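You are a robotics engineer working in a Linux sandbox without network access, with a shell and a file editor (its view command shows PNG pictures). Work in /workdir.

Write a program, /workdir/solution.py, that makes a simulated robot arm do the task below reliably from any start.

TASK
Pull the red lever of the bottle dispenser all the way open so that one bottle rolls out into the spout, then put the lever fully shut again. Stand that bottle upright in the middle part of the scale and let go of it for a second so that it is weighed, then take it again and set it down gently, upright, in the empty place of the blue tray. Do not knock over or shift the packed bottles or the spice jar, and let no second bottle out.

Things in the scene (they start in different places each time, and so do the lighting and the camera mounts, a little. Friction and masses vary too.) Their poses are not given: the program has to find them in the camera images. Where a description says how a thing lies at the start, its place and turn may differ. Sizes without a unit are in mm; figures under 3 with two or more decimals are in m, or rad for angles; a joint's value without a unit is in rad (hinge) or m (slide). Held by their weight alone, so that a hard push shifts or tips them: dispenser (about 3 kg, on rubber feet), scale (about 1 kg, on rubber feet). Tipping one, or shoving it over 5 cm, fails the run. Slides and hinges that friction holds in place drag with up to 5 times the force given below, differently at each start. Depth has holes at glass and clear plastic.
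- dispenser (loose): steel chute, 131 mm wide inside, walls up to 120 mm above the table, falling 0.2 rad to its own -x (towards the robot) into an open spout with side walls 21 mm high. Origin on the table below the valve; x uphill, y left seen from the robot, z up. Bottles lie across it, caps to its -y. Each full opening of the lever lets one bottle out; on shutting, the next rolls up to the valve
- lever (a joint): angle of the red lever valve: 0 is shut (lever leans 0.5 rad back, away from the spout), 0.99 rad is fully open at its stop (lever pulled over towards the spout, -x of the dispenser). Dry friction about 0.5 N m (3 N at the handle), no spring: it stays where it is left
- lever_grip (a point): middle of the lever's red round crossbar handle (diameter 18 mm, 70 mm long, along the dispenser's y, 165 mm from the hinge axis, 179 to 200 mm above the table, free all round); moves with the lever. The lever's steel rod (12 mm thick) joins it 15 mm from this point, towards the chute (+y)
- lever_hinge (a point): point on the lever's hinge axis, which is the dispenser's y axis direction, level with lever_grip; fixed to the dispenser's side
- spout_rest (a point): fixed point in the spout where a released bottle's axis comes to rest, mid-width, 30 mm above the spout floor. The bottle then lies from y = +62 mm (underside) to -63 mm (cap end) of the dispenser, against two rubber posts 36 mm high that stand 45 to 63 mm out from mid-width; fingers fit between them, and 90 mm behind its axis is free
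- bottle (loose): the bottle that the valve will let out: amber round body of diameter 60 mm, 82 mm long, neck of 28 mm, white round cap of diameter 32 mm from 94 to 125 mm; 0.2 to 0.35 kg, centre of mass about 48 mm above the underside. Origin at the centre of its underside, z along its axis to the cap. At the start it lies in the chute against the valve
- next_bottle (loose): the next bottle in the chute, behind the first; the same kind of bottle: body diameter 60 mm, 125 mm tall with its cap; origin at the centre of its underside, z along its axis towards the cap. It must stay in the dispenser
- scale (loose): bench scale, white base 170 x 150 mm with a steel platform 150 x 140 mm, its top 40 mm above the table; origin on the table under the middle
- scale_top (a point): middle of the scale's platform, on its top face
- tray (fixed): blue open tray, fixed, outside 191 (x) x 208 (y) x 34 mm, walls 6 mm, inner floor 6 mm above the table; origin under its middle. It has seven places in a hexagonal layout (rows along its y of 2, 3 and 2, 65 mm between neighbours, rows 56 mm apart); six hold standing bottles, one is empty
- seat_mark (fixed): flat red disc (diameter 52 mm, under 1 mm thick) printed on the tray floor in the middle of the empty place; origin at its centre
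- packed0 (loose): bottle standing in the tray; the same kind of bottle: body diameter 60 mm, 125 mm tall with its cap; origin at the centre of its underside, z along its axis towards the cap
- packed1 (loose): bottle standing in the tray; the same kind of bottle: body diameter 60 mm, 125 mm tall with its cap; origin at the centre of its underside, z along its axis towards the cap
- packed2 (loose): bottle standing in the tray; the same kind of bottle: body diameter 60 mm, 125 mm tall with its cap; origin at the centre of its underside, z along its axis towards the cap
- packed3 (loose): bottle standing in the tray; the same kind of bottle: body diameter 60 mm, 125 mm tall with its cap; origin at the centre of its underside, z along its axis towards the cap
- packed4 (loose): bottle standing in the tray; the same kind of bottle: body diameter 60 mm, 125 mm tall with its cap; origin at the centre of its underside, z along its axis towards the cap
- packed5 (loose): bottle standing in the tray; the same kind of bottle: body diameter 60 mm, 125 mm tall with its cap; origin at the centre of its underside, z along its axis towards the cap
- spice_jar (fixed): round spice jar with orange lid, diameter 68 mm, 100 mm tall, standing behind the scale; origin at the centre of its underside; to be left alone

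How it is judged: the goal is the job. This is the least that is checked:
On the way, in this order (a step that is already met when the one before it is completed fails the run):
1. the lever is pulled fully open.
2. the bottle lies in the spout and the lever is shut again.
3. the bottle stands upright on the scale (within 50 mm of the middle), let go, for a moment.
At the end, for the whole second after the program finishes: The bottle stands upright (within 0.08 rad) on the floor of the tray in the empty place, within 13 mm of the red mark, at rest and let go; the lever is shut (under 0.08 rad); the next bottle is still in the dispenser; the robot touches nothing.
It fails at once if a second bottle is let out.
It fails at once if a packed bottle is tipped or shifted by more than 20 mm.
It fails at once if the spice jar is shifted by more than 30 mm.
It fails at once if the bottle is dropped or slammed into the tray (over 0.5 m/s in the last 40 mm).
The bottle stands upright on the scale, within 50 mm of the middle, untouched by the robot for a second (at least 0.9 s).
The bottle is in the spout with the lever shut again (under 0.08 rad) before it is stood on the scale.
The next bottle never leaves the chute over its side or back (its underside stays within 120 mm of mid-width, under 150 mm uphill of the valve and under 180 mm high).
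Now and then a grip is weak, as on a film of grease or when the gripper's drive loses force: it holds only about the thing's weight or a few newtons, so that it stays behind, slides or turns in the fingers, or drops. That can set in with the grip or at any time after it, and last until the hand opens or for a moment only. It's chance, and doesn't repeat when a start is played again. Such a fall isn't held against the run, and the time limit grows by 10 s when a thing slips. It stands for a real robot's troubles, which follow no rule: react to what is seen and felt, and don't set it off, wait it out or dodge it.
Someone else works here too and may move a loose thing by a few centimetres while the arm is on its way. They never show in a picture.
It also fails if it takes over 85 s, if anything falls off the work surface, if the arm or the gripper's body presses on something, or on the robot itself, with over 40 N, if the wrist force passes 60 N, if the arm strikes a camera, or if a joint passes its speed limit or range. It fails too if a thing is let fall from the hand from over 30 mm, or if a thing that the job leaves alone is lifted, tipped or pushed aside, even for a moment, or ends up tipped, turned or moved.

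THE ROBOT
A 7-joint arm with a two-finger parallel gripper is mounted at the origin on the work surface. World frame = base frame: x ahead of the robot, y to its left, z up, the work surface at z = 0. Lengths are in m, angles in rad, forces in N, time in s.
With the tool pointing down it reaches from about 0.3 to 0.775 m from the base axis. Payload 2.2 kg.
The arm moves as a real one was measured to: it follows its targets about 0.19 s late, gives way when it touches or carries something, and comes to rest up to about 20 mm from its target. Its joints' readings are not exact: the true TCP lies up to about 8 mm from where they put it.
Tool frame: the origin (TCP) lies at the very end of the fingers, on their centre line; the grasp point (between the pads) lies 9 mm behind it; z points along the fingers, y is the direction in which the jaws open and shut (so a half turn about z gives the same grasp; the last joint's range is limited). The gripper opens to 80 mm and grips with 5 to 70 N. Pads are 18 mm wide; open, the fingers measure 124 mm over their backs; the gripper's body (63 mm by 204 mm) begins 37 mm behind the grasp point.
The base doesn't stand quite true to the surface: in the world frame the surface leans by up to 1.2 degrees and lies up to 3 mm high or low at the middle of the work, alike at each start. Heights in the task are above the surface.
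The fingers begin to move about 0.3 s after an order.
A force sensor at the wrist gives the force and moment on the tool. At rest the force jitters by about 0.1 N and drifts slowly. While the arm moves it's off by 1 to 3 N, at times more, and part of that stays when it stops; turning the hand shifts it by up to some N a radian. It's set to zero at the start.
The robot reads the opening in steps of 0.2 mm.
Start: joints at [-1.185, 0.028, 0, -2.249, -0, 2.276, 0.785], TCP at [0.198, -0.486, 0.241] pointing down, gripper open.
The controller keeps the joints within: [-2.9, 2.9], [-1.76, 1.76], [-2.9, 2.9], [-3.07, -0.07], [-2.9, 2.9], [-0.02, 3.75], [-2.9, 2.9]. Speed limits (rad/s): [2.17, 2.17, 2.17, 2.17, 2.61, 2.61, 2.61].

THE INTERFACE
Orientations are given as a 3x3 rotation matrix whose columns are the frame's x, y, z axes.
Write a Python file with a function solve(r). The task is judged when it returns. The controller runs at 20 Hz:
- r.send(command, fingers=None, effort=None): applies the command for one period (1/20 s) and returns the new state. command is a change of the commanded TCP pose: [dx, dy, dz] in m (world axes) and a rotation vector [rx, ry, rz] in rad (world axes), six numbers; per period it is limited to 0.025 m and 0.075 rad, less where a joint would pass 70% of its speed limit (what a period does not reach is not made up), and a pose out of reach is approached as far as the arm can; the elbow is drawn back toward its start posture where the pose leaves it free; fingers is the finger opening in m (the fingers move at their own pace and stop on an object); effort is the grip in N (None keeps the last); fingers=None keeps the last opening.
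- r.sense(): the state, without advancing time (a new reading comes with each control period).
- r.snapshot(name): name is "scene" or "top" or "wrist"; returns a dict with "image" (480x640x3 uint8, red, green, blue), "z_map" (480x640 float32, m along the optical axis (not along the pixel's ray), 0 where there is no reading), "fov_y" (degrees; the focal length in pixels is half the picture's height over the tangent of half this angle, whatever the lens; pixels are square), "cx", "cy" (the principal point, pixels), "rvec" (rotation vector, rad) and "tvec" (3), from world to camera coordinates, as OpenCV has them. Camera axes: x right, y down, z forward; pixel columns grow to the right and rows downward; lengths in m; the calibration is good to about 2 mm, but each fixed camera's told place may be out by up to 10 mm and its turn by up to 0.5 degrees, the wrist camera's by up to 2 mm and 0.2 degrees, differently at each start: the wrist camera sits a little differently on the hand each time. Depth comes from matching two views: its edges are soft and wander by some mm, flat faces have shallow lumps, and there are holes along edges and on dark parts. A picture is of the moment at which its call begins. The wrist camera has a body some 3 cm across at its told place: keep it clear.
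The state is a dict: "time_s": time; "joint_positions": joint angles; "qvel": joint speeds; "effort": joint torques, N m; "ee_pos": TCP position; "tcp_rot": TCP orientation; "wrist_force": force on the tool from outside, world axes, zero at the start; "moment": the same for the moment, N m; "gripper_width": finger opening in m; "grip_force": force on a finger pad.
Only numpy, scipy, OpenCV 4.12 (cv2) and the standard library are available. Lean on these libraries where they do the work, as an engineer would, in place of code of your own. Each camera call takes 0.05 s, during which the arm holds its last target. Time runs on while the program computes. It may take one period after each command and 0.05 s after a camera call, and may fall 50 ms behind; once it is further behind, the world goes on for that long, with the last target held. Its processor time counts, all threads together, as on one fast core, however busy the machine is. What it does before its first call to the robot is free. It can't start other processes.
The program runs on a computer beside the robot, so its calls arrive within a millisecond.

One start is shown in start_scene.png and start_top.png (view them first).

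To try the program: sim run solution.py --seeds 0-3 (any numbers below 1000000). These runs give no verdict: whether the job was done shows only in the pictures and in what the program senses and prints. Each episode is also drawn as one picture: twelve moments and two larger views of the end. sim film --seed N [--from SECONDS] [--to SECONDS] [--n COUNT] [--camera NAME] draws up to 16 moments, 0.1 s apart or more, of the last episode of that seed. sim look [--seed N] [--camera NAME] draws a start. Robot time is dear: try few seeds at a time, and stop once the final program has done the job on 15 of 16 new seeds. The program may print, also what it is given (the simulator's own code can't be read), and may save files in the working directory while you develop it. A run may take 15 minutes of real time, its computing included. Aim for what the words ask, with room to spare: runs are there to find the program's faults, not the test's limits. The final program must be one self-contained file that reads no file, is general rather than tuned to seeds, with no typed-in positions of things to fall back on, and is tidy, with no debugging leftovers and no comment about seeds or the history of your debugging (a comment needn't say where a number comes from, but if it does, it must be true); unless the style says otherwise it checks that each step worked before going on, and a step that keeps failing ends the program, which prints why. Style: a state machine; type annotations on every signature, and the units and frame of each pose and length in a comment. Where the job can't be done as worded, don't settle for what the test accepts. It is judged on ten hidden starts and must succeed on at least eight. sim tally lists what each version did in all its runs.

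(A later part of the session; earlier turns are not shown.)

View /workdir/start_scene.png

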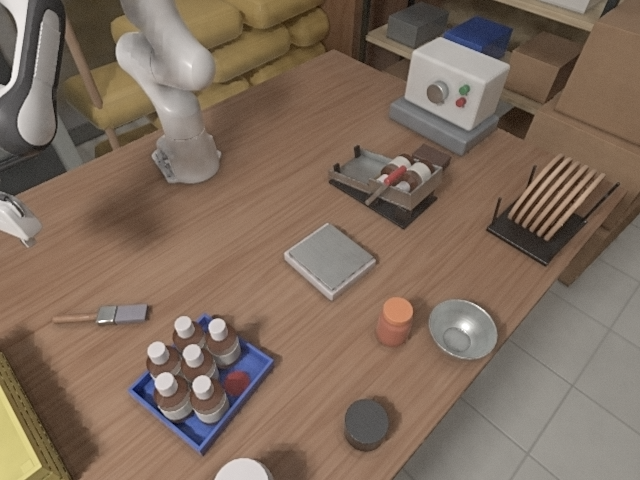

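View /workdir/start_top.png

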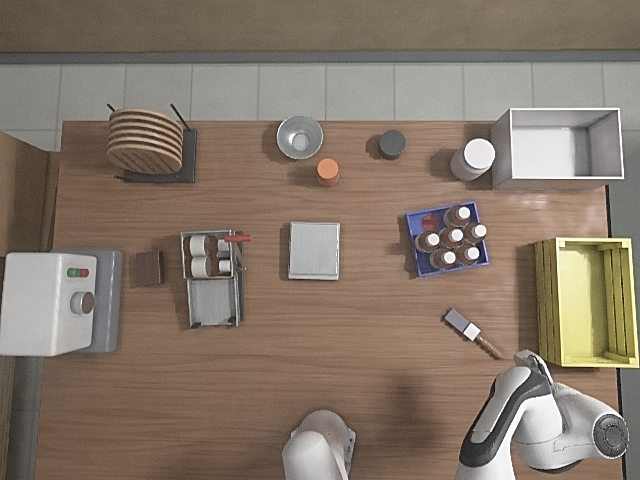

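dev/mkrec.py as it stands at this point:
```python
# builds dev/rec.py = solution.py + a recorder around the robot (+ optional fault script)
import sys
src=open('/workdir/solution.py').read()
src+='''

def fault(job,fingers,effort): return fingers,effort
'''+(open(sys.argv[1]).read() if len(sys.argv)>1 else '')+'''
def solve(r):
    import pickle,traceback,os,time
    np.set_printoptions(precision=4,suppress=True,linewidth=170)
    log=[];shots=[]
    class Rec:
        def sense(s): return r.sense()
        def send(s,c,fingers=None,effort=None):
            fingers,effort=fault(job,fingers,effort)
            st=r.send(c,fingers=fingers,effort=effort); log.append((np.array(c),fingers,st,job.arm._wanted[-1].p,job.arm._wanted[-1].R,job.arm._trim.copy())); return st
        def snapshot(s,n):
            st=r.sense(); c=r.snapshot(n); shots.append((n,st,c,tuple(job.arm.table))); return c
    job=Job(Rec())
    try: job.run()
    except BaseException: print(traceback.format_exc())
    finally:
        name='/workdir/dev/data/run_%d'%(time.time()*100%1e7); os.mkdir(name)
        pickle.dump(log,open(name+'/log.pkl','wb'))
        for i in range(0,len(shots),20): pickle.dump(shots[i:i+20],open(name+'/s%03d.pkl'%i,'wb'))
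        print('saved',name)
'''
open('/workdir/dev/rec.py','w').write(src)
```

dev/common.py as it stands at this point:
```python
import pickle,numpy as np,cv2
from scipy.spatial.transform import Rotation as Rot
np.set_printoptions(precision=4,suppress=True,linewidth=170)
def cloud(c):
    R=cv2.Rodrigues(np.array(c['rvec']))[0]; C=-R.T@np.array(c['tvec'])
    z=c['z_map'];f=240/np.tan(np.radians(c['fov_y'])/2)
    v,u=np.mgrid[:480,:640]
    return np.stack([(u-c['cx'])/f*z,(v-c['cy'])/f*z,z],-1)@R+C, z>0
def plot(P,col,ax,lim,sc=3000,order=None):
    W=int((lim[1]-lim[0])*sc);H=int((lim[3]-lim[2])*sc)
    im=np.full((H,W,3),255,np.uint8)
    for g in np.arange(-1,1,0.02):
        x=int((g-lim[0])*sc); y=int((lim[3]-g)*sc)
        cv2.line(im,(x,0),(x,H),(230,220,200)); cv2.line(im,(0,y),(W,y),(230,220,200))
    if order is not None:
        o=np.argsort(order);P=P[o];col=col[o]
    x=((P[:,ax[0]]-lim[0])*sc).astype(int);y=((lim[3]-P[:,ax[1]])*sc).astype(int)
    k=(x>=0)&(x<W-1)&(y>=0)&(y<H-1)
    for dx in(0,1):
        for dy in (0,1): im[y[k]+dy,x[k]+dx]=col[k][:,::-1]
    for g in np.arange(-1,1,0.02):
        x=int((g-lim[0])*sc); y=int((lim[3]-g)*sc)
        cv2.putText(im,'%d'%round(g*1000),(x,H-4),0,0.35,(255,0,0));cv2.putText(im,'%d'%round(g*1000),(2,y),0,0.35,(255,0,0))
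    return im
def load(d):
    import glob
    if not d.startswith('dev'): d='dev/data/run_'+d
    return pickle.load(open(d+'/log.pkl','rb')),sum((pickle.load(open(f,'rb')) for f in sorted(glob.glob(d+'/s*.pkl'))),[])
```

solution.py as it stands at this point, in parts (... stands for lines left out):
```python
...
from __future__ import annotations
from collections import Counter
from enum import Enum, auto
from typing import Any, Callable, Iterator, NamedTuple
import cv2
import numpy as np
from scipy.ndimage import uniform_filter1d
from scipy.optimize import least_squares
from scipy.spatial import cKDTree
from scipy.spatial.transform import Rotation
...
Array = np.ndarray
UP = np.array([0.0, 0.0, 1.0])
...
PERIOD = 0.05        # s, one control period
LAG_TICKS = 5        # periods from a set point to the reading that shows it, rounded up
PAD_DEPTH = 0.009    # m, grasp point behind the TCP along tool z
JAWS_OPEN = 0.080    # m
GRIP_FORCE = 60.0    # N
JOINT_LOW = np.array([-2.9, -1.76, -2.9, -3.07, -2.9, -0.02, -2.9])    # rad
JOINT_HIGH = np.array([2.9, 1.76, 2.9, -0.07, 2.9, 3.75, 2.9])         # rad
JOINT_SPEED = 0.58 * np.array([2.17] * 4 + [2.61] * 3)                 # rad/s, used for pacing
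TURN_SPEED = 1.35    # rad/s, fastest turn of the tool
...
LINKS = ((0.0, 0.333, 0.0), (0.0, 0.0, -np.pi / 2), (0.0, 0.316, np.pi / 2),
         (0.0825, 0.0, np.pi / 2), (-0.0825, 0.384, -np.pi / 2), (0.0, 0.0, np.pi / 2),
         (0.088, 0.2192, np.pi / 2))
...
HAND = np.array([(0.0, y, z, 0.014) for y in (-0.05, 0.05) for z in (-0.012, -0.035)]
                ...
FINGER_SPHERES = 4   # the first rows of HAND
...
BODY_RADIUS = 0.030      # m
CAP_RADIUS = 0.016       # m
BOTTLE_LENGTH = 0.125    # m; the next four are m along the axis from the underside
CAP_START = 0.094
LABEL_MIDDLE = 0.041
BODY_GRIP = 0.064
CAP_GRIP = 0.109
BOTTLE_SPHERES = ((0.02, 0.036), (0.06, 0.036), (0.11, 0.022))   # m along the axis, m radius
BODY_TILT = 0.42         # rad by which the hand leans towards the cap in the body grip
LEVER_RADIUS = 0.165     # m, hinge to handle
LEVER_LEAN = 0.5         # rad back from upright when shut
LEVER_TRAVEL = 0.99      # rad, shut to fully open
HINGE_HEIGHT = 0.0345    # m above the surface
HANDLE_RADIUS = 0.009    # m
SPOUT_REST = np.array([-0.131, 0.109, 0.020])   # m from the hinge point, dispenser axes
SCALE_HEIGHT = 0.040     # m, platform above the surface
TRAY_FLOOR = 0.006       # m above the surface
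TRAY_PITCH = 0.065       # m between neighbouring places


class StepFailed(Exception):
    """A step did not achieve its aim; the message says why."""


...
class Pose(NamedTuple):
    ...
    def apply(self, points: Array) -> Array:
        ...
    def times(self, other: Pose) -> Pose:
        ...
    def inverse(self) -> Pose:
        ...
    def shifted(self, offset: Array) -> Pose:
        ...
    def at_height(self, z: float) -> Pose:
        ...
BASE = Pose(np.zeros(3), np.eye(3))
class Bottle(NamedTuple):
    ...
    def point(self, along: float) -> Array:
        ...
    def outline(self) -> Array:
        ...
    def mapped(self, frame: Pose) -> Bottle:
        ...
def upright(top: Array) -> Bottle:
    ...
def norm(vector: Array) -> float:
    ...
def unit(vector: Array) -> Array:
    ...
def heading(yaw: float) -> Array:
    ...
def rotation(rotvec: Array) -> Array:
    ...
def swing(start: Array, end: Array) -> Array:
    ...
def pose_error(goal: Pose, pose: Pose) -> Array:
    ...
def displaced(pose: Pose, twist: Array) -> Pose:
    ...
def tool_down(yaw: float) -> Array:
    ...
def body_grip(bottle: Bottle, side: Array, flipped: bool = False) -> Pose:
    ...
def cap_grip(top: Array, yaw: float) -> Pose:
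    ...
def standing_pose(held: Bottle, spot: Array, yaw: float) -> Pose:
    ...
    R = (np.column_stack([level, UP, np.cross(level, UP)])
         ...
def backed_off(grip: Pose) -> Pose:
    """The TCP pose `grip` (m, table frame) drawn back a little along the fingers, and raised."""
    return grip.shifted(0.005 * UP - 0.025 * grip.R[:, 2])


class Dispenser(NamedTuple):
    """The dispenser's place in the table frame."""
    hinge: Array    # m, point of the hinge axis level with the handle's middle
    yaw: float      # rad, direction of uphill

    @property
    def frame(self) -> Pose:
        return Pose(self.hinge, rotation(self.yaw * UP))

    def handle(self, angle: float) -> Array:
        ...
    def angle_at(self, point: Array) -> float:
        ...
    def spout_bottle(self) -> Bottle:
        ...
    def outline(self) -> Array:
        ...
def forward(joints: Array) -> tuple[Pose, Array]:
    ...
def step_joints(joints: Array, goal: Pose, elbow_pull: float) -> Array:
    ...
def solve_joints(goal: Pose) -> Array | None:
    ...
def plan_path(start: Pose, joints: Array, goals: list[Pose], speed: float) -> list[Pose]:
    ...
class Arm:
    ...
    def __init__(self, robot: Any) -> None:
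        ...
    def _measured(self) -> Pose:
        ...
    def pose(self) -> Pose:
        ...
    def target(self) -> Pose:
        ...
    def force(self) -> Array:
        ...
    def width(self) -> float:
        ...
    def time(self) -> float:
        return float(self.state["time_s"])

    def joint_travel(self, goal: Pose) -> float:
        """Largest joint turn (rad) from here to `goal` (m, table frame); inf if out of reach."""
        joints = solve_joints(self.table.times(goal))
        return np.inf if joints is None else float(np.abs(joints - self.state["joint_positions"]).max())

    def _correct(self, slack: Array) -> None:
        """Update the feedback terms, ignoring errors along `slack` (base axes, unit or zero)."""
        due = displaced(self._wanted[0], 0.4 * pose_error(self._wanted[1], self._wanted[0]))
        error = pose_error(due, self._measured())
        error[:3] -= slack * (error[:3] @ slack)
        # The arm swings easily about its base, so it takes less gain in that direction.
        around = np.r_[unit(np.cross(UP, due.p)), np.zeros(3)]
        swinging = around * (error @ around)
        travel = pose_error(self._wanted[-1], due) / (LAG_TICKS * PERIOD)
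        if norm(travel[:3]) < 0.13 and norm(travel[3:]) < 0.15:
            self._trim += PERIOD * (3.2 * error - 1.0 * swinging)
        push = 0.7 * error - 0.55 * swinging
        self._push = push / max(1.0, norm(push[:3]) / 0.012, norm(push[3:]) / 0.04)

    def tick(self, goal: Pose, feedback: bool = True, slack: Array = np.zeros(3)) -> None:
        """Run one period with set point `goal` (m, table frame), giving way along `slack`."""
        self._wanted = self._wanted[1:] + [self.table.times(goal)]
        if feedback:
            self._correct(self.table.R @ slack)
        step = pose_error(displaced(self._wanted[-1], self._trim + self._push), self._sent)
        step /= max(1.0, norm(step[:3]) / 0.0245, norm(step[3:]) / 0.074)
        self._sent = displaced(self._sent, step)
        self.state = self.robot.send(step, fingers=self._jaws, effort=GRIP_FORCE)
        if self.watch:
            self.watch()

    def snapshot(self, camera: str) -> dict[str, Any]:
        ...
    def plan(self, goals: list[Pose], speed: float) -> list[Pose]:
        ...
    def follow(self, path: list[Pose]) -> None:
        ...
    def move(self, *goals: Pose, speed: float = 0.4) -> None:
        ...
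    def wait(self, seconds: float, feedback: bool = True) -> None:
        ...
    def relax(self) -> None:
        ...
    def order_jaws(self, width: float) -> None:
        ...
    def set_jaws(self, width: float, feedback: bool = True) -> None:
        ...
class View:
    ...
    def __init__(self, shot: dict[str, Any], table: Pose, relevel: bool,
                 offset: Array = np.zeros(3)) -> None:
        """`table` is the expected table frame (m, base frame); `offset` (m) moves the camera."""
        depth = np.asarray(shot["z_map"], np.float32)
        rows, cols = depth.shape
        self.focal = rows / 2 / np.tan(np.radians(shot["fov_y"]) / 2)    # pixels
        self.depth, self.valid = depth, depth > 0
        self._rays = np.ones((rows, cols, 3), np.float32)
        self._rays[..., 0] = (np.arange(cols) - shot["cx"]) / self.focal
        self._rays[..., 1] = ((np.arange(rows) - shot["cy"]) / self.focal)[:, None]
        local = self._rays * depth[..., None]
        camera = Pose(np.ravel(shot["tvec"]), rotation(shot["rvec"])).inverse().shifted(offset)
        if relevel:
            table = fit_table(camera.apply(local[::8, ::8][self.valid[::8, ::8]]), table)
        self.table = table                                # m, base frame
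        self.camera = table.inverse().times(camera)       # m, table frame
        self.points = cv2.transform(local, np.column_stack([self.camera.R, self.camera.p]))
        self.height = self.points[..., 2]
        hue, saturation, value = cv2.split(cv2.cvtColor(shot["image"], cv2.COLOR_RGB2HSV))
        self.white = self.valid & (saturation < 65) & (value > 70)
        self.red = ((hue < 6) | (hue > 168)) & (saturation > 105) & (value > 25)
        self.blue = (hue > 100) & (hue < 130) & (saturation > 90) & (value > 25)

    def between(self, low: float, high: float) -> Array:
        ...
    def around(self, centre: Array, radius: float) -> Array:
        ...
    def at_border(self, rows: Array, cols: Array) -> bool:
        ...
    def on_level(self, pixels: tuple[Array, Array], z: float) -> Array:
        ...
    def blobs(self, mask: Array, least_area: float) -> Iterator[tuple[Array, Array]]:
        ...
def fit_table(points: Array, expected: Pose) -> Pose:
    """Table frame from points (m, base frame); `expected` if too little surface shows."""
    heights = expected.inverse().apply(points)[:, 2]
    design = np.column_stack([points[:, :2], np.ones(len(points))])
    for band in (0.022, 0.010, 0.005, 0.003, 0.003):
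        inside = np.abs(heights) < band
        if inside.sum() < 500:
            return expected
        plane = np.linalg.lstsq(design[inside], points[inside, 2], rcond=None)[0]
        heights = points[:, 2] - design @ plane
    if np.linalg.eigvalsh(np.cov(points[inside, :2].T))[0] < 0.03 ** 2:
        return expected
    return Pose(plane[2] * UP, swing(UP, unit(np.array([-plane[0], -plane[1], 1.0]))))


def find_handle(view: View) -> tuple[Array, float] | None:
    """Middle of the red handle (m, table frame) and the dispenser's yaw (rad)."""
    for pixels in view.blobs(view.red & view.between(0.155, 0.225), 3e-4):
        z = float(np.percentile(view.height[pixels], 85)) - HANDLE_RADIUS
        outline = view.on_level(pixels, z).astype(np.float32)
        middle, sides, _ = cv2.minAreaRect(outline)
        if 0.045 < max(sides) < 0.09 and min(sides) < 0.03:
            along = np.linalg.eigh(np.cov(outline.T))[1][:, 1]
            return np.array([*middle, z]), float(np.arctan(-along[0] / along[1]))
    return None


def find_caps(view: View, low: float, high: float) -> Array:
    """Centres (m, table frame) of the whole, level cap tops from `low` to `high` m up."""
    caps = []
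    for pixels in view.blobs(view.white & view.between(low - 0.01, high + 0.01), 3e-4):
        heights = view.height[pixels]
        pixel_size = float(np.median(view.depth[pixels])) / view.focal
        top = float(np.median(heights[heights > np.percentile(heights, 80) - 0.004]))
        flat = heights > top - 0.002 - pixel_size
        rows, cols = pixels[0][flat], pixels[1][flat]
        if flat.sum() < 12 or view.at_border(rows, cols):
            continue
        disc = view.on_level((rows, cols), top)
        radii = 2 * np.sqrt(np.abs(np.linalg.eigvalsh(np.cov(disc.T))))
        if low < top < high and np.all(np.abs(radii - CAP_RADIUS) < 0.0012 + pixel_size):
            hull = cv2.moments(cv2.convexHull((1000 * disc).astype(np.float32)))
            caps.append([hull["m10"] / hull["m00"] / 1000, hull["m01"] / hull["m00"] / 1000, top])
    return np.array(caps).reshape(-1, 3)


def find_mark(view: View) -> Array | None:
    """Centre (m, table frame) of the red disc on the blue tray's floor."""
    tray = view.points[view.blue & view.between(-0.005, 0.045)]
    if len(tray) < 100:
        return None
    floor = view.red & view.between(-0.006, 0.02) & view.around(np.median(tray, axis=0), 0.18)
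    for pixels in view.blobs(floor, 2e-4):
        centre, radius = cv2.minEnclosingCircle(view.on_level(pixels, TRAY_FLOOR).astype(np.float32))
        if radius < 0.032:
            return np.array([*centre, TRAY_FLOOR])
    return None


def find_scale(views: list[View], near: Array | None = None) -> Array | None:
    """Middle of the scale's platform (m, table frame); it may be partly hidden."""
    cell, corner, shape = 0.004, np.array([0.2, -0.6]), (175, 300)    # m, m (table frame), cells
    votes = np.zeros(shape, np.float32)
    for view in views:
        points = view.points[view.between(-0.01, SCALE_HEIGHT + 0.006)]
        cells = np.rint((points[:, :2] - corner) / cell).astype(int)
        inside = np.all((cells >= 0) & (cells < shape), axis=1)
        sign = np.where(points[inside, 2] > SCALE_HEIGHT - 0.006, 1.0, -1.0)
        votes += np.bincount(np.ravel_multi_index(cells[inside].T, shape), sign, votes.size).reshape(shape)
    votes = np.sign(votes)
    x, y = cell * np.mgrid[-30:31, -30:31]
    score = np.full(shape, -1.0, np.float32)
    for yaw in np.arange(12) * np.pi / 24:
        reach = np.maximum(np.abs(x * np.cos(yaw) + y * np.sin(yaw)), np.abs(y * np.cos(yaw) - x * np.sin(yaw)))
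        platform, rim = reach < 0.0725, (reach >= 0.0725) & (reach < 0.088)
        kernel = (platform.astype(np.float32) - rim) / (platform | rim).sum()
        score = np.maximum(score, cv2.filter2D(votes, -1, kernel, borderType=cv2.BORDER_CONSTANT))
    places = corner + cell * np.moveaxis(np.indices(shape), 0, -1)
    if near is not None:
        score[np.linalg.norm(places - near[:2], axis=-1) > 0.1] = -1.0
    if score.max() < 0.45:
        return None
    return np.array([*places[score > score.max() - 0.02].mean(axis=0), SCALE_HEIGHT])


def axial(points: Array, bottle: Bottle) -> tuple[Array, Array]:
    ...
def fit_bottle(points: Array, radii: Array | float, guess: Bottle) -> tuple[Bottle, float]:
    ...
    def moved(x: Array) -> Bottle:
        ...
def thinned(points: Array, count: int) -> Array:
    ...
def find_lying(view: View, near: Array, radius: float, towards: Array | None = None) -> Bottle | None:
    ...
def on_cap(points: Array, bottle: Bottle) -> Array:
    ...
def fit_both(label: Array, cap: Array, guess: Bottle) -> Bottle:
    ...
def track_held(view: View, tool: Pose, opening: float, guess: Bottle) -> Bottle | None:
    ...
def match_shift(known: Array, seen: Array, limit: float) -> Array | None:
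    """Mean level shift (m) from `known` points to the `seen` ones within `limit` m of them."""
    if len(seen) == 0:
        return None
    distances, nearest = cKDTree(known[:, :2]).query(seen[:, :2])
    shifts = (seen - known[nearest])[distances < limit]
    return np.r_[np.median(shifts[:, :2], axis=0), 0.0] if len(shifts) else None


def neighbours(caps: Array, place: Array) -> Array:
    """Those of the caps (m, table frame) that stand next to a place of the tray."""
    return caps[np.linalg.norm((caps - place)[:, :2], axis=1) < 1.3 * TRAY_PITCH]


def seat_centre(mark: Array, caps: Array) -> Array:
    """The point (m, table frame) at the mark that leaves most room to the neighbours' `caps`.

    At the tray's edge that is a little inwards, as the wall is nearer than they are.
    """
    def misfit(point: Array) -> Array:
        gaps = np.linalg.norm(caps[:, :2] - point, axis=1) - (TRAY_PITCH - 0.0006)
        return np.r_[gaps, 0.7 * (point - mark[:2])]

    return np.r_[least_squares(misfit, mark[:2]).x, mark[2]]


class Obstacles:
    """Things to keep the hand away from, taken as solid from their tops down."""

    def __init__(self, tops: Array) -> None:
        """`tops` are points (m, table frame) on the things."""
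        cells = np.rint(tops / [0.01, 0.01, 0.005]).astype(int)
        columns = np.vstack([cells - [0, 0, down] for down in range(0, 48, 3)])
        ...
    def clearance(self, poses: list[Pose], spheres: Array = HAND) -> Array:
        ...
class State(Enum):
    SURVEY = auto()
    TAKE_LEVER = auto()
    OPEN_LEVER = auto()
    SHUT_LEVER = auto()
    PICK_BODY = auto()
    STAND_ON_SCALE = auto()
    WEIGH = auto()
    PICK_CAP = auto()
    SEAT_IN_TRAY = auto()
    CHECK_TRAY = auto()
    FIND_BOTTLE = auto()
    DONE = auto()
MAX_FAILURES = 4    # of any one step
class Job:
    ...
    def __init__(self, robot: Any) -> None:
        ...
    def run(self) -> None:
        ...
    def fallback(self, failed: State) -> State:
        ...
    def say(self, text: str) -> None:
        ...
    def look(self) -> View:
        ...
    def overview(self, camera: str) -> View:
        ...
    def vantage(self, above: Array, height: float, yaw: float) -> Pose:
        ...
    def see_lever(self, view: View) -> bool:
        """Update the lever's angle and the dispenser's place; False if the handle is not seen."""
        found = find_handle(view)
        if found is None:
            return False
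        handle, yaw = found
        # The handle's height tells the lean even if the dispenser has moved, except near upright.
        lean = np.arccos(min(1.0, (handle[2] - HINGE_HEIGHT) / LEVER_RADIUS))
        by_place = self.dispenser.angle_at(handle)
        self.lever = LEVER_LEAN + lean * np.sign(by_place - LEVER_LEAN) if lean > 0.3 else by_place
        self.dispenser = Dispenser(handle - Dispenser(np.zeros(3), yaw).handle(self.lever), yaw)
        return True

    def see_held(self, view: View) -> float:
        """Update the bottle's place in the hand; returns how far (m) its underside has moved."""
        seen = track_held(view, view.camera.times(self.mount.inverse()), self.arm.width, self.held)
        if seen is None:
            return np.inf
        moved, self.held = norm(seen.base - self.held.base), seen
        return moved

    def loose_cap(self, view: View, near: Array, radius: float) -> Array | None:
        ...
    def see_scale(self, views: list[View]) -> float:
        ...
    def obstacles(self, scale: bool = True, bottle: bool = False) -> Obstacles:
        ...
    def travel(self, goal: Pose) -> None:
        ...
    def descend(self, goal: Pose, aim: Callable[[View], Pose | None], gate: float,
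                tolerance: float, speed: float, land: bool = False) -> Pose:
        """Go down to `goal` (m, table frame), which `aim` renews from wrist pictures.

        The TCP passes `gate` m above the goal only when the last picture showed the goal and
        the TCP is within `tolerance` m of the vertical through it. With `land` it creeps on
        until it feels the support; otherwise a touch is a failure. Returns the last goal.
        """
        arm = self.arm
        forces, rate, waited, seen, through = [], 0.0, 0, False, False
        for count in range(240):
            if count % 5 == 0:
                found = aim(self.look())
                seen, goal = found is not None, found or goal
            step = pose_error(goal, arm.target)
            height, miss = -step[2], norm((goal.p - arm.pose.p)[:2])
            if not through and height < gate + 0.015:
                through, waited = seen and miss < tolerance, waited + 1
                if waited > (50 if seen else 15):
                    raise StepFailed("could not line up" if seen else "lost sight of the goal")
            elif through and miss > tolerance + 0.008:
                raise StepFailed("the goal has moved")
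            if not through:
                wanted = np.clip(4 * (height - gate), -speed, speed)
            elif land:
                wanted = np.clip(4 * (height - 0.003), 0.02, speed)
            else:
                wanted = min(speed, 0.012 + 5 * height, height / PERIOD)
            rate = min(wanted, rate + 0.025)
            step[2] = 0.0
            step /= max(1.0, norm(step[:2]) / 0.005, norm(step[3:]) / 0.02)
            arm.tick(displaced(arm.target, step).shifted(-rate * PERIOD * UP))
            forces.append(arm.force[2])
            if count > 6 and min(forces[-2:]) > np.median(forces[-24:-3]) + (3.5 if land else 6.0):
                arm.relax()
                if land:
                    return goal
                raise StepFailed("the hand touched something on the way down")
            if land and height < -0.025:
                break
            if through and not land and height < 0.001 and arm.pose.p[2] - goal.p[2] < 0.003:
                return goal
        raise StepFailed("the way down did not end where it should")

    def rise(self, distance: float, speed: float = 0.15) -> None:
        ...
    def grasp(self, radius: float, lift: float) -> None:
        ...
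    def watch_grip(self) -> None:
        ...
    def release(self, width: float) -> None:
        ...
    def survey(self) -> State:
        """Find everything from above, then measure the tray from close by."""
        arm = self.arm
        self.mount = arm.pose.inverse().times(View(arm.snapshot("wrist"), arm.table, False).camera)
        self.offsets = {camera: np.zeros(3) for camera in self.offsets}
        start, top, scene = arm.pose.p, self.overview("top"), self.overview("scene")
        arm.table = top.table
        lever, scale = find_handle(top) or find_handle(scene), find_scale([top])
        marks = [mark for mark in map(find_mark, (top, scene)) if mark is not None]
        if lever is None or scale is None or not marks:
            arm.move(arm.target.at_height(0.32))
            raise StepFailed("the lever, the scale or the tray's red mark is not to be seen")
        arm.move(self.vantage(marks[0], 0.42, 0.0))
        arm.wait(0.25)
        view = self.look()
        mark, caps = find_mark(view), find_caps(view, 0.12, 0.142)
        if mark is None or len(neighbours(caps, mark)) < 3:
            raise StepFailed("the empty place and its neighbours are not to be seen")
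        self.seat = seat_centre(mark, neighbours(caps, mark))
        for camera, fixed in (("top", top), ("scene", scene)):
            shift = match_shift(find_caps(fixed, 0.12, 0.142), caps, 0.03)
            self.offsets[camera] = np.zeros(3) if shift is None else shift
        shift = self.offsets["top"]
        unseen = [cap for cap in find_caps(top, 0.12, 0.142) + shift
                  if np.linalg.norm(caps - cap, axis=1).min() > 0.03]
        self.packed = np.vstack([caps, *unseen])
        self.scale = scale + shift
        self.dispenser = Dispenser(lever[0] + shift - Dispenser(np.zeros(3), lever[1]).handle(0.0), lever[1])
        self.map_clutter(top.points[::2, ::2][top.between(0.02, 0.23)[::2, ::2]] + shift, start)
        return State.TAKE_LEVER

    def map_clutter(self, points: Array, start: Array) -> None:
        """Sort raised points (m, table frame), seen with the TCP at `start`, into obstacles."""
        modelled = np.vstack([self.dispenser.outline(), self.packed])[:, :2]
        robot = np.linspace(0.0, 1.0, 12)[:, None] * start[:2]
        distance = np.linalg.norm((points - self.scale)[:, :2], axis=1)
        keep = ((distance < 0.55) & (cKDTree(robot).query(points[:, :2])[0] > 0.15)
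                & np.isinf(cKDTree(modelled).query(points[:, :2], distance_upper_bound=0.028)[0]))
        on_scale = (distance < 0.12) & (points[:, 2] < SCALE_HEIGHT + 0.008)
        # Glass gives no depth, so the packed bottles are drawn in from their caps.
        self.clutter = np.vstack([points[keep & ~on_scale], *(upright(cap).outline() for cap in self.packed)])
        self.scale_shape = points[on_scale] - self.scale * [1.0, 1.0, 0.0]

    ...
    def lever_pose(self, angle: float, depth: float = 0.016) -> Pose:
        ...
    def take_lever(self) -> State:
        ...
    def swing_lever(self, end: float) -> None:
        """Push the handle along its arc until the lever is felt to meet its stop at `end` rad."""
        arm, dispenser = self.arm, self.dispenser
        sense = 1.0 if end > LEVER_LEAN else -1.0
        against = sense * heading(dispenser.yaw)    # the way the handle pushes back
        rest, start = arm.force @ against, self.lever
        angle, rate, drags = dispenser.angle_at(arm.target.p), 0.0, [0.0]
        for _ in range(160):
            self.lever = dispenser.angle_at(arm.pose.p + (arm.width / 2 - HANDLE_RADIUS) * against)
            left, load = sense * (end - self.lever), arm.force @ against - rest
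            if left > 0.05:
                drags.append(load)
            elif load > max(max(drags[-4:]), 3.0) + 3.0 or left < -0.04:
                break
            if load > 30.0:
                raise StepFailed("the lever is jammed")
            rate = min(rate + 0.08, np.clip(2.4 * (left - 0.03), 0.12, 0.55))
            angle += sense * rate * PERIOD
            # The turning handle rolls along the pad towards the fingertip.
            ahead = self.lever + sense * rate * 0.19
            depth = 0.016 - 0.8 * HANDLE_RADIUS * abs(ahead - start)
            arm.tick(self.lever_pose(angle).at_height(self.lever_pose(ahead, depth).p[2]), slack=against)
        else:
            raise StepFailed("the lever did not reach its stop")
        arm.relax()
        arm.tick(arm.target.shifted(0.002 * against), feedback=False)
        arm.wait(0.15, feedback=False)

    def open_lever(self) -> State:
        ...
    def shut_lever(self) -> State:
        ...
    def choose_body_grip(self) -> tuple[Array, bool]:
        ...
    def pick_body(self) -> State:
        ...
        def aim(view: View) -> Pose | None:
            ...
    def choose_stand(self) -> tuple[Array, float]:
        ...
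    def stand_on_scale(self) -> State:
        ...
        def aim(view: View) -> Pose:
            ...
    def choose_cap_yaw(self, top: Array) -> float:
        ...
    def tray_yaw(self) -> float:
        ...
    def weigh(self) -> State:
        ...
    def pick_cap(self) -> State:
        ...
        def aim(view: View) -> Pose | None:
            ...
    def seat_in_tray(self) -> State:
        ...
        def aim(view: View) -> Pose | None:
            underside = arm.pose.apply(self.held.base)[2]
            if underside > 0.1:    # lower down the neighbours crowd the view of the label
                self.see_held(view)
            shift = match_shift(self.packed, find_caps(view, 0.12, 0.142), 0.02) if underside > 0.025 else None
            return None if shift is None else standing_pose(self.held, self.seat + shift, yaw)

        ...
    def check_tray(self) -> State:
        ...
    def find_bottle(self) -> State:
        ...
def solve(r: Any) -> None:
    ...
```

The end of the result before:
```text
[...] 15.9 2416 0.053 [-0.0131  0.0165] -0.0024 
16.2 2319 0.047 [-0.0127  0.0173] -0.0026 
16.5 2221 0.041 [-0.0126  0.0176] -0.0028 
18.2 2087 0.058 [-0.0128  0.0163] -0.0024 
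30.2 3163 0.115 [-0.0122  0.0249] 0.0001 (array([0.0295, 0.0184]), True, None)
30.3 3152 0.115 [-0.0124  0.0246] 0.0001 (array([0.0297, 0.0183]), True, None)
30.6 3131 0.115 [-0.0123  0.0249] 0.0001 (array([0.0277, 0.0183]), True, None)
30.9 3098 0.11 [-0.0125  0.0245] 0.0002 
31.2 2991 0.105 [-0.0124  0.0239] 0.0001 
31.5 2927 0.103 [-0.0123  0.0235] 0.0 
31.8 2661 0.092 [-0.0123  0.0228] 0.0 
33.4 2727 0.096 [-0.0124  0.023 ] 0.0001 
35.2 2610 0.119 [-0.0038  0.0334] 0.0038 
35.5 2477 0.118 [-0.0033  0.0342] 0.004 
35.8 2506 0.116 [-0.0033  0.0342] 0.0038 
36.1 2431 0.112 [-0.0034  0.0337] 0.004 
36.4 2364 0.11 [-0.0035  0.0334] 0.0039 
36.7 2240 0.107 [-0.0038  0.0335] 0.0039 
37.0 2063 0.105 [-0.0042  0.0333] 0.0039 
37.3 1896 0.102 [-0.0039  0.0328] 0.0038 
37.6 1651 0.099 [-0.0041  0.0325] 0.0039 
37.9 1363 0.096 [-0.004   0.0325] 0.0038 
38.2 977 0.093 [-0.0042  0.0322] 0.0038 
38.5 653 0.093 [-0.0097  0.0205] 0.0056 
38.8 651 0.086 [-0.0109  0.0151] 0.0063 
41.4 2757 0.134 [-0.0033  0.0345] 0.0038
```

```bash
cd /workdir; python3 - <<'EOF'
exec(open('/workdir/dev/ed.py').read())
rep("if inside.sum() < 500:","if inside.sum() < 1000:")
swap("def find_handle(","def find_caps(",'''class Handle(NamedTuple):
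    """The lever's handle as seen, in the table frame."""
    middle: Array    # m
    yaw: float       # rad, the dispenser's
    whole: bool      # False if the picture's edge cuts it, so that yaw and length are unsure


def find_handle(view: View) -> Handle | None:
    """The red bar at the height of the lever's handle."""
    for pixels in view.blobs(view.red & view.between(0.155, 0.225), 3e-4):
        z = float(np.percentile(view.height[pixels], 85)) - HANDLE_RADIUS
        outline = view.on_level(pixels, z).astype(np.float32)
        middle, sides, _ = cv2.minAreaRect(outline)
        if 0.045 < max(sides) < 0.09 and min(sides) < 0.03:
            along = np.linalg.eigh(np.cov(outline.T))[1][:, 1]
            return Handle(np.array([*middle, z]), float(np.arctan(-along[0] / along[1])),
                          not view.at_border(*pixels))
    return None


''')
swap("        found = find_handle(view)\n","    def see_held(",'''        handle = find_handle(view)
        if handle is None:
            return False
        middle, yaw = handle.middle, handle.yaw
        if not handle.whole:
            sideways, yaw = self.dispenser.frame.R[:, 1], self.dispenser.yaw
            slid = (middle - self.dispenser.hinge) @ sideways
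            middle = middle - sideways * np.clip(slid, -0.01, 0.01)
        # The handle's height tells the lean even if the dispenser has moved, except near upright.
        lean = np.arccos(min(1.0, (middle[2] - HINGE_HEIGHT) / LEVER_RADIUS))
        by_place = self.dispenser.angle_at(middle)
        self.lever = LEVER_LEAN + lean * np.sign(by_place - LEVER_LEAN) if lean > 0.3 else by_place
        self.dispenser = Dispenser.from_handle(middle, yaw, self.lever)
        return True

''')
rep("Dispenser(lever[0] + shift - Dispenser(np.zeros(3), lever[1]).handle(0.0), lever[1])","Dispenser.from_handle(lever.middle + shift, lever.yaw, 0.0)")
rep('''    @property
    def frame(self)''','''    @staticmethod
    def from_handle(middle: Array, yaw: float, angle: float) -> Dispenser:
        """The dispenser whose handle is at `middle` (m, table frame), `angle` rad open."""
        return Dispenser(middle - Dispenser(np.zeros(3), yaw).handle(angle), yaw)

    @property
    def frame(self)''')
rep('''    def _correct(self, slack: Array) -> None:
        """Update the feedback terms, ignoring errors along `slack` (base axes, unit or zero)."""''','''    def _correct(self, give: bool) -> None:
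        """Update the feedback terms; with `give`, level errors of position are let be."""''')
rep("        error[:3] -= slack * (error[:3] @ slack)\n","        if give:\n            error[:2] = 0.0\n")
rep('''slack: Array = np.zeros(3)) -> None:
        """Run one period with set point `goal` (m, table frame), giving way along `slack`."""''','''give: bool = False) -> None:
        """Run one period with set point `goal` (m, table frame); `give` yields to level forces."""''')
rep("self._correct(self.table.R @ slack)","self._correct(give)")
rep("slack=against","give=True")
rep('''                if land:
                    return goal
''','''                if land:
                    arm.tick(arm.target.shifted(-0.001 * UP), feedback=False)
                    return goal
''')
save()
EOF
cat > dev/fault.py <<'EOF'
F={'t0':None,'n':0}
_say=Job.say
def say(self,text):
    _say(self,text)
    if text==STATE and F['t0'] is None: F['t0']=self.arm.time
Job.say=say
def fault(job,fingers,effort):
    if F['t0'] is not None and job.arm.time>F['t0']+DELAY and job.held is not None and F['n']<TICKS:
        if F['n']==0: F['w']=job.arm.width; print('FAULT',job.arm.time,job.arm.pose.p)
        F['n']+=1; return F['w']+OPEN,effort
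    return fingers,effort
EOF
cat > dev/frun.sh <<'EOF'
# usage: frun.sh seed STATE delay ticks open
(echo "STATE,DELAY,TICKS,OPEN='$2',$3,$4,$5"; cat dev/fault.py) > dev/f_$1.py
python3 dev/mkrec.py dev/f_$1.py; cp dev/rec.py dev/fault_run.py; sim run dev/fault_run.py --seeds $1
EOF
bash dev/frun.sh 9 STAND_ON_SCALE 1.3 8 0.006;  bash dev/frun.sh 10 SEAT_IN_TRAY 0.55 8 0.006
```

```text
seed 9: ran (50.01 s, 0.86 s of it while the program computed)
  peaks (forces smoothed over 0.04 s; joint_speed as a share of its limit): {'wrist_N': 11.43, 'joint_speed': 0.65}; upsets: ['scale was moved 22 mm at 19.4 s']
  printed:
      0.0 s  SURVEY
      2.1 s  TAKE_LEVER
      6.0 s  OPEN_LEVER
      9.7 s  SHUT_LEVER
     13.7 s  PICK_BODY
     18.3 s  STAND_ON_SCALE
    FAULT 19.5833 [0.4158 0.1753 0.1396]
     20.9 s  STAND_ON_SCALE failed: the scale has been moved
     20.9 s  STAND_ON_SCALE
     21.3 s  STAND_ON_SCALE failed: the bottle slipped out of the fingers
     21.3 s  FIND_BOTTLE
     23.7 s  PICK_BODY
     28.3 s  STAND_ON_SCALE
     33.3 s  landed [ 1.8408  0.0069 -1.0725]
     34.8 s  WEIGH
     37.8 s  the bottle stands 14 mm from the scale's middle
     37.8 s  PICK_CAP
     40.9 s  SEAT_IN_TRAY
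     46.2 s  landed [ 0.1089 -0.4419 -0.4   ]
     47.3 s  CHECK_TRAY
     48.6 s  the bottle stands 1.3 mm from its place's middle; the packed bottles in view have moved by up to 0.8 mm
     48.6 s  done
    saved /workdir/dev/data/run_1521129
seed 9 drawn, picture: /workdir/pics/film_11_9.png
1 run
seed 10: ran (4.05 s)
  peaks (forces smoothed over 0.04 s; joint_speed as a share of its limit): {'wrist_N': 4.37, 'joint_speed': 0.21}
  printed:
      0.0 s  SURVEY
      0.8 s  SURVEY failed: the lever, the scale or the tray's red mark is not to be seen
      0.8 s  SURVEY
      1.4 s  SURVEY failed: the lever, the scale or the tray's red mark is not to be seen
      1.4 s  SURVEY
      2.0 s  SURVEY failed: the lever, the scale or the tray's red mark is not to be seen
      2.0 s  SURVEY
      2.8 s  SURVEY failed: the lever, the scale or the tray's red mark is not to be seen
      2.8 s  giving up: SURVEY has failed 4 times
    saved /workdir/dev/data/run_1522349
seed 10 drawn, picture: /workdir/pics/film_12_10.png
1 run
```

```bash
cd /workdir; cat > dev/t4.py <<'EOF'
import sys,time; sys.path[:0]=['dev','.']
from common import *; import solution as s
log,shots=load(sys.argv[1]); ims=[]
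for n,st,c,T in shots[1:3]:
    v=s.View(c,s.BASE,True); print(n,s.find_handle(v),s.find_mark(v),s.find_scale([v]),len(s.find_caps(v,.12,.142)))
    im=c['image'][...,::-1].copy(); m=im//2; m[v.red]=(0,0,255); m[v.blue]=(255,0,0); m[v.white]=(255,255,255); ims.append(np.hstack([im,m]))
cv2.imwrite('dev/data/o.png',np.vstack(ims))
EOF
python3 dev/t4.py 1522349
```

View /workdir/dev/data/o.png

View /workdir/pics/film_11_9.png

```text
top Handle(middle=array([0.584 , 0.1326, 0.1785]), yaw=0.09799456805300283, whole=True) None [0.494 0.01  0.04 ] 6
scene Handle(middle=array([0.5886, 0.1423, 0.1804]), yaw=0.08168349123301914, whole=True) None [0.5   0.016 0.04 ] 3
```

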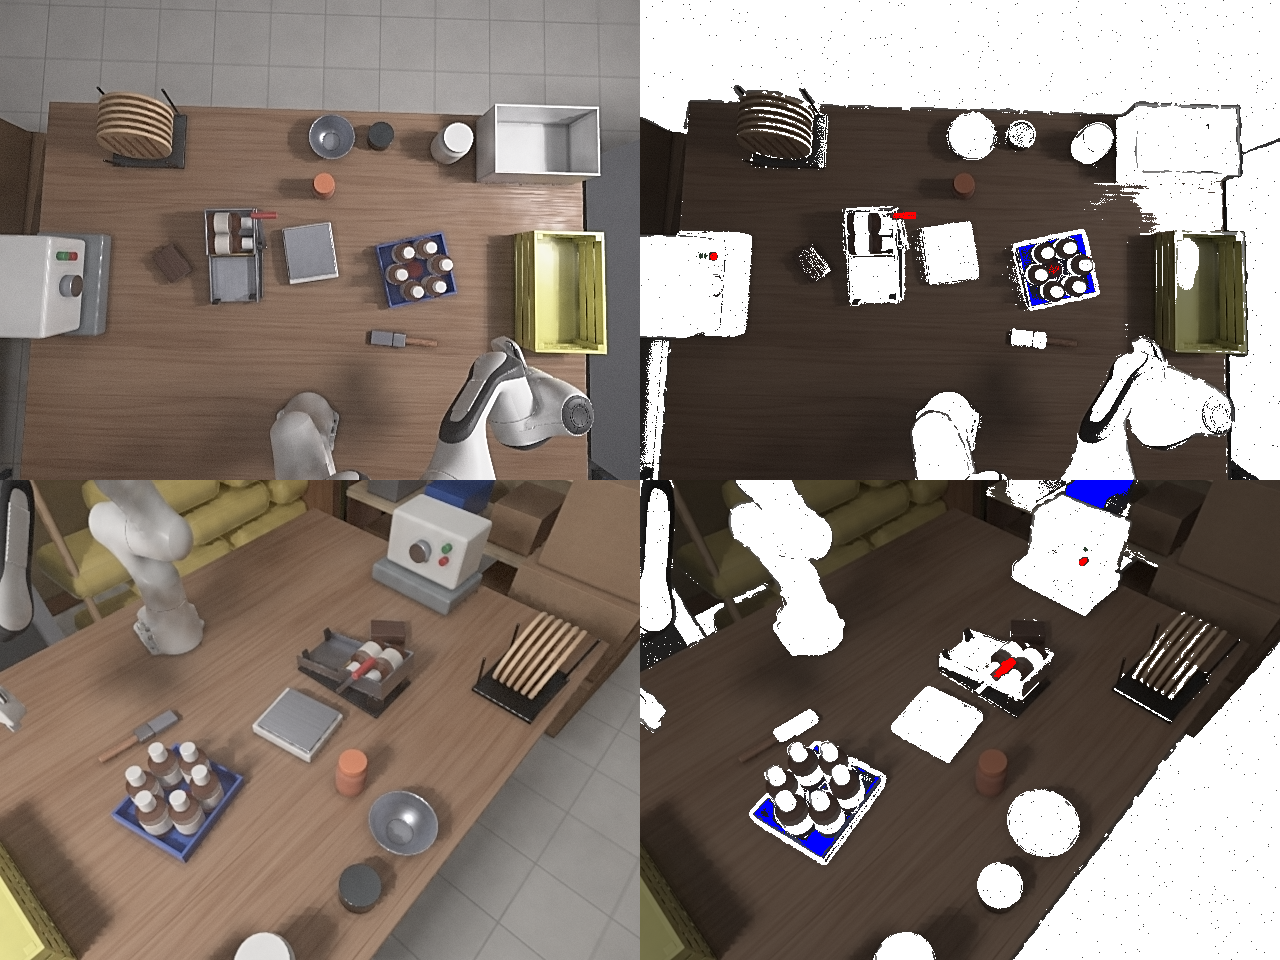

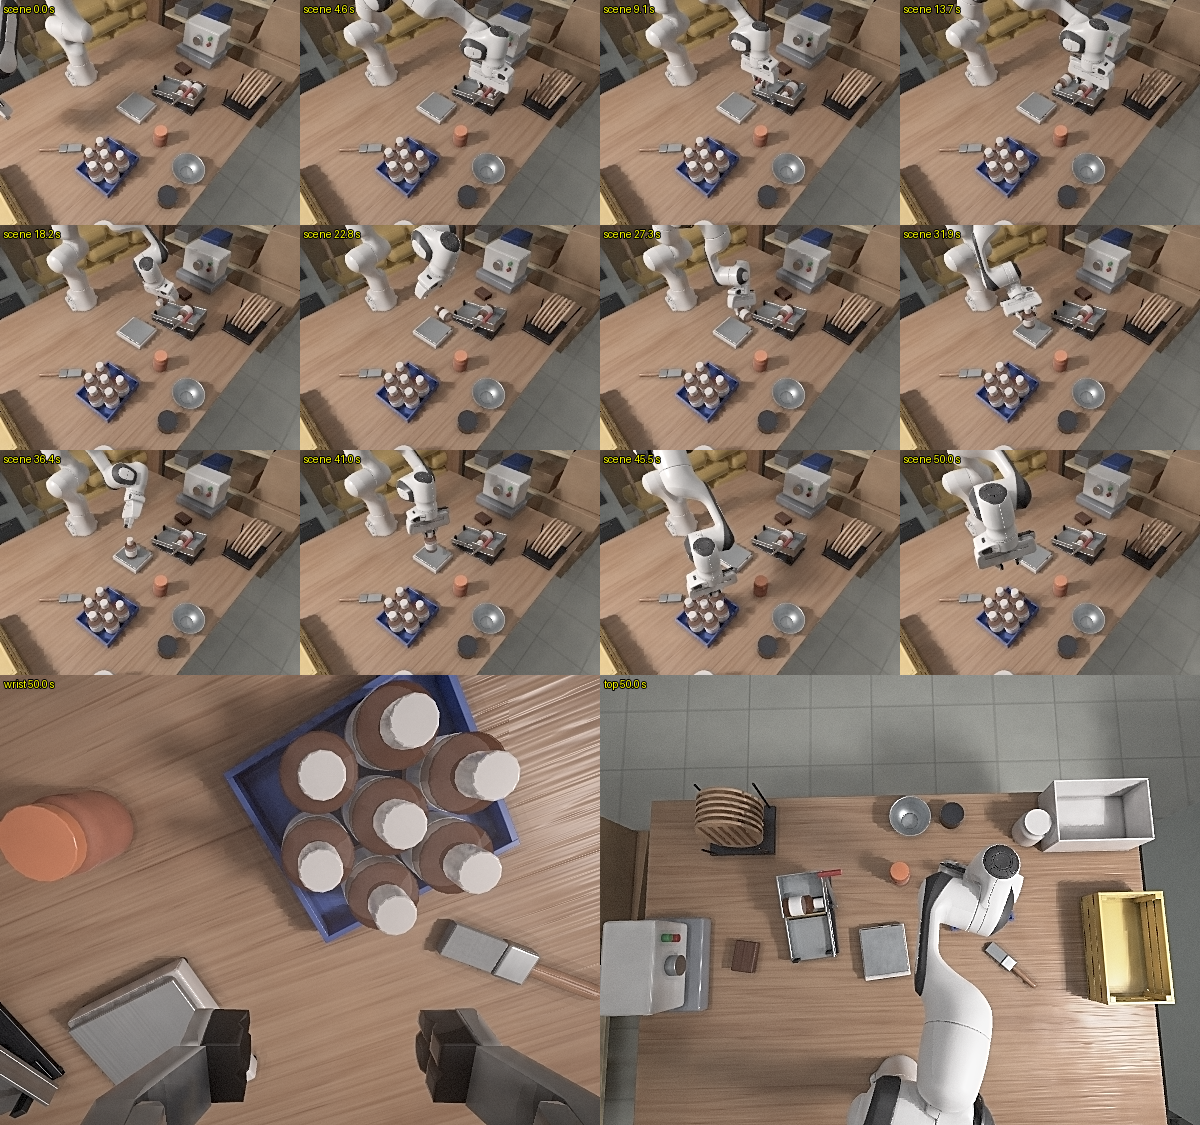

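```bash
cd /workdir; python3 - <<'EOF'
exec(open('/workdir/dev/ed.py').read())
rep('''        self.white = self.valid & (saturation < 65) & (value > 70)
        self.red = ((hue < 6) | (hue > 168)) & (saturation > 105) & (value > 25)
        self.blue = (hue > 100) & (hue < 130) & (saturation > 90) & (value > 25)
''','''        self.white = self.valid & (saturation < 70) & (value > 50)
        self.red = ((hue < 6) | (hue > 165)) & (saturation > 80) & (value > 20)
''')
swap("def find_mark(","def find_scale(",'''def find_mark(view: View, near: Array) -> Array | None:
    """Centre (m, table frame) of the red disc on the tray's floor, if it shows whole at `near`."""
    floor = (view.red & view.between(-0.006, 0.02) & view.around(near, 0.04)).astype(np.uint8)
    for pixels in view.blobs(cv2.morphologyEx(floor, cv2.MORPH_CLOSE, np.ones((3, 3), np.uint8)), 1e-3):
        centre, radius = cv2.minEnclosingCircle(view.on_level(pixels, TRAY_FLOOR).astype(np.float32))
        if abs(radius - MARK_RADIUS) < 0.002:
            return np.array([*centre, TRAY_FLOOR])
    return None


''')
rep("TRAY_PITCH = 0.065 ","MARK_RADIUS = 0.026      # m\nTRAY_PITCH = 0.065 ")
swap("def seat_centre(","class Obstacles:",'''def empty_place(caps: Array) -> Array | None:
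    """Which of the tray's seven places (m, table frame) six caps leave free."""
    if len(caps) != 6:
        return None
    for middle in (caps.mean(axis=0), *caps):
        spokes = np.linalg.norm((caps - middle)[:, :2], axis=1)
        ring = caps[spokes > TRAY_PITCH / 2]
        if np.all(np.abs(spokes[spokes > TRAY_PITCH / 2] - TRAY_PITCH) < 0.012):
            # A full ring balances about the middle, so a gap lies opposite the imbalance.
            gap = np.zeros(2) if len(ring) == 6 else -TRAY_PITCH * unit((ring - middle).sum(axis=0)[:2])
            return np.r_[middle[:2] + gap, TRAY_FLOOR]
    return None


def seat_centre(place: Array, caps: Array) -> Array:
    """The point (m, table frame) at `place` that leaves most room to its neighbours among `caps`.

    At the tray's edge that is a little inwards, as the wall is nearer than they are.
    """
    def misfit(point: Array) -> Array:
        gaps = np.linalg.norm(neighbours(caps, place)[:, :2] - point, axis=1) - (TRAY_PITCH - 0.0006)
        return np.r_[gaps, 0.7 * (point - place[:2])]

    return np.r_[least_squares(misfit, place[:2]).x, TRAY_FLOOR]


''')
swap("        lever, scale = find_handle(top)","    def map_clutter(",'''        lever, scale = find_handle(top) or find_handle(scene), find_scale([top])
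        rough = {"top": find_packed(top), "scene": find_packed(scene)}
        tray = max(rough.values(), key=len)
        if lever is None or scale is None or len(tray) < 3:
            arm.move(arm.target.at_height(0.32))
            raise StepFailed("the lever, the scale or the tray is not to be seen")
        arm.move(self.vantage(tray.mean(axis=0), 0.43, 0.0))
        arm.wait(0.25)
        view = self.look()
        close = find_packed(view)
        for camera, caps in rough.items():
            shift = match_shift(caps, close, 0.03)
            self.offsets[camera] = np.zeros(3) if shift is None else shift
        shift = self.offsets["top"]
        unseen = [cap for cap in rough["top"] + shift if np.all(np.linalg.norm(close - cap, axis=1) > 0.03)]
        self.packed = np.vstack([close, *unseen])
        place = empty_place(self.packed)
        if place is None or len(close) < 4:
            arm.move(Pose(start, arm.target.R).at_height(0.32))
            raise StepFailed("the tray is not seen to have one empty place")
        mark = find_mark(view, place)
        self.seat = seat_centre(place if mark is None else mark, self.packed)
        self.say(f"place {place} mark {mark} seat {self.seat} {np.linalg.norm((neighbours(self.packed, place) - self.seat)[:, :2], axis=1)}")
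        self.scale = scale + shift
        self.dispenser = Dispenser.from_handle(lever.middle + shift, lever.yaw, 0.0)
        self.map_clutter(top.points[::2, ::2][top.between(0.02, 0.23)[::2, ::2]] + shift, start)
        return State.TAKE_LEVER

''')
rep('''def find_mark(''','''def find_packed(view: View) -> Array:
    """Centres (m, table frame) of the cap tops of bottles that stand on the tray's floor."""
    return find_caps(view, TRAY_FLOOR + BOTTLE_LENGTH - 0.011, TRAY_FLOOR + BOTTLE_LENGTH + 0.011)


def find_mark(''')
s=s.replace("find_caps(view, 0.12, 0.142)","find_packed(view)")
rep("    if len(seen) == 0:\n","    if len(seen) == 0 or len(known) == 0:\n")
save()
EOF
bash dev/frun.sh 10 SEAT_IN_TRAY 0.35 8 0.006; bash dev/frun.sh 11 SEAT_IN_TRAY 3.4 8 0.006;  bash dev/frun.sh 12 PICK_BODY 3.0 20 0.006
```

```text
seed 10: ran (61.06 s, 1.46 s of it while the program computed)
  peaks (forces smoothed over 0.04 s; joint_speed as a share of its limit): {'wrist_N': 11.65, 'joint_speed': 0.59}
  printed:
      0.0 s  SURVEY
      1.9 s  place [ 0.4461 -0.3248  0.006 ] mark [ 0.4461 -0.3251  0.006 ] seat [ 0.4461 -0.3249  0.006 ] [0.0646 0.0647 0.0648 0.0646 0.0648 0.0648]
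      1.9 s  TAKE_LEVER
      5.9 s  OPEN_LEVER
      9.4 s  SHUT_LEVER
     13.3 s  PICK_BODY
     17.8 s  STAND_ON_SCALE
     24.3 s  landed [ 1.7511  0.2782 -1.7205]
     25.7 s  WEIGH
     29.9 s  the bottle stands 7 mm from the scale's middle
     29.9 s  PICK_CAP
     33.1 s  SEAT_IN_TRAY
    FAULT 33.5083 [ 0.492  -0.0045  0.1904]
     34.5 s  SEAT_IN_TRAY failed: the bottle slipped out of the fingers
     34.5 s  FIND_BOTTLE
     41.2 s  FIND_BOTTLE failed: the bottle is nowhere to be seen
     41.2 s  FIND_BOTTLE
     47.3 s  FIND_BOTTLE failed: the bottle is nowhere to be seen
     47.3 s  FIND_BOTTLE
     53.5 s  FIND_BOTTLE failed: the bottle is nowhere to be seen
     53.5 s  FIND_BOTTLE
     59.6 s  FIND_BOTTLE failed: the bottle is nowhere to be seen
     59.6 s  giving up: FIND_BOTTLE has failed 4 times
    saved /workdir/dev/data/run_1535411
seed 10 drawn, picture: /workdir/pics/film_13_10.png
1 run
seed 11: ran (53.53 s, 0.58 s of it while the program computed)
  peaks (forces smoothed over 0.04 s; joint_speed as a share of its limit): {'wrist_N': 10.93, 'joint_speed': 0.59}
  printed:
      0.0 s  SURVEY
      2.0 s  place [ 0.5487 -0.2066  0.006 ] mark [ 0.5576 -0.2113  0.006 ] seat [ 0.5578 -0.2113  0.006 ] [0.0644 0.0644 0.0643]
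      2.0 s  TAKE_LEVER
      5.8 s  OPEN_LEVER
      9.3 s  SHUT_LEVER
     13.5 s  PICK_BODY
     17.9 s  STAND_ON_SCALE
     23.4 s  landed [ 1.7467 -0.0154 -2.0828]
     24.9 s  WEIGH
     27.1 s  the bottle stands 9 mm from the scale's middle
     27.1 s  PICK_CAP
     30.3 s  SEAT_IN_TRAY
    FAULT 33.75 [ 0.5625 -0.2105  0.1752]
     34.4 s  landed [ 1.2014 -0.9778 42.4992]
     35.8 s  CHECK_TRAY
     36.9 s  CHECK_TRAY failed: the bottle does not stand squarely in its place
     36.9 s  FIND_BOTTLE
     39.6 s  PICK_CAP
     44.7 s  SEAT_IN_TRAY
     49.6 s  landed [-0.1636 -0.3007  0.3377]
     50.8 s  CHECK_TRAY
     52.1 s  the bottle stands 0.2 mm from its place's middle; the packed bottles in view have moved by up to 4.0 mm
     52.1 s  done
    saved /workdir/dev/data/run_1546751
seed 11 drawn, picture: /workdir/pics/film_14_11.png
1 run
seed 12: ran (47.13 s, 0.68 s of it while the program computed)
  peaks (forces smoothed over 0.04 s; joint_speed as a share of its limit): {'wrist_N': 11.92, 'joint_speed': 0.59}
  printed:
      0.0 s  SURVEY
      2.2 s  place [ 0.5876 -0.2373  0.006 ] mark [ 0.5778 -0.2407  0.006 ] seat [ 0.5778 -0.2401  0.006 ] [0.0642 0.0646 0.0645]
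      2.2 s  TAKE_LEVER
      6.1 s  OPEN_LEVER
      9.8 s  SHUT_LEVER
     13.8 s  PICK_BODY
    FAULT 17.3583 [0.414  0.2989 0.0444]
     18.2 s  STAND_ON_SCALE
     19.5 s  STAND_ON_SCALE failed: the bottle slipped out of the fingers
     19.5 s  FIND_BOTTLE
     21.6 s  PICK_BODY
     26.6 s  STAND_ON_SCALE
     31.4 s  landed [-0.1615  0.1076 -5.0264]
     32.9 s  WEIGH
     34.8 s  the bottle stands 3 mm from the scale's middle
     34.8 s  PICK_CAP
     37.9 s  SEAT_IN_TRAY
     43.3 s  landed [-0.0265 -0.4674  0.4717]
     44.5 s  CHECK_TRAY
     45.7 s  the bottle stands 0.4 mm from its place's middle; the packed bottles in view have moved by up to 1.2 mm
     45.7 s  done
    saved /workdir/dev/data/run_1554389
seed 12 drawn, picture: /workdir/pics/film_15_12.png
1 run
```

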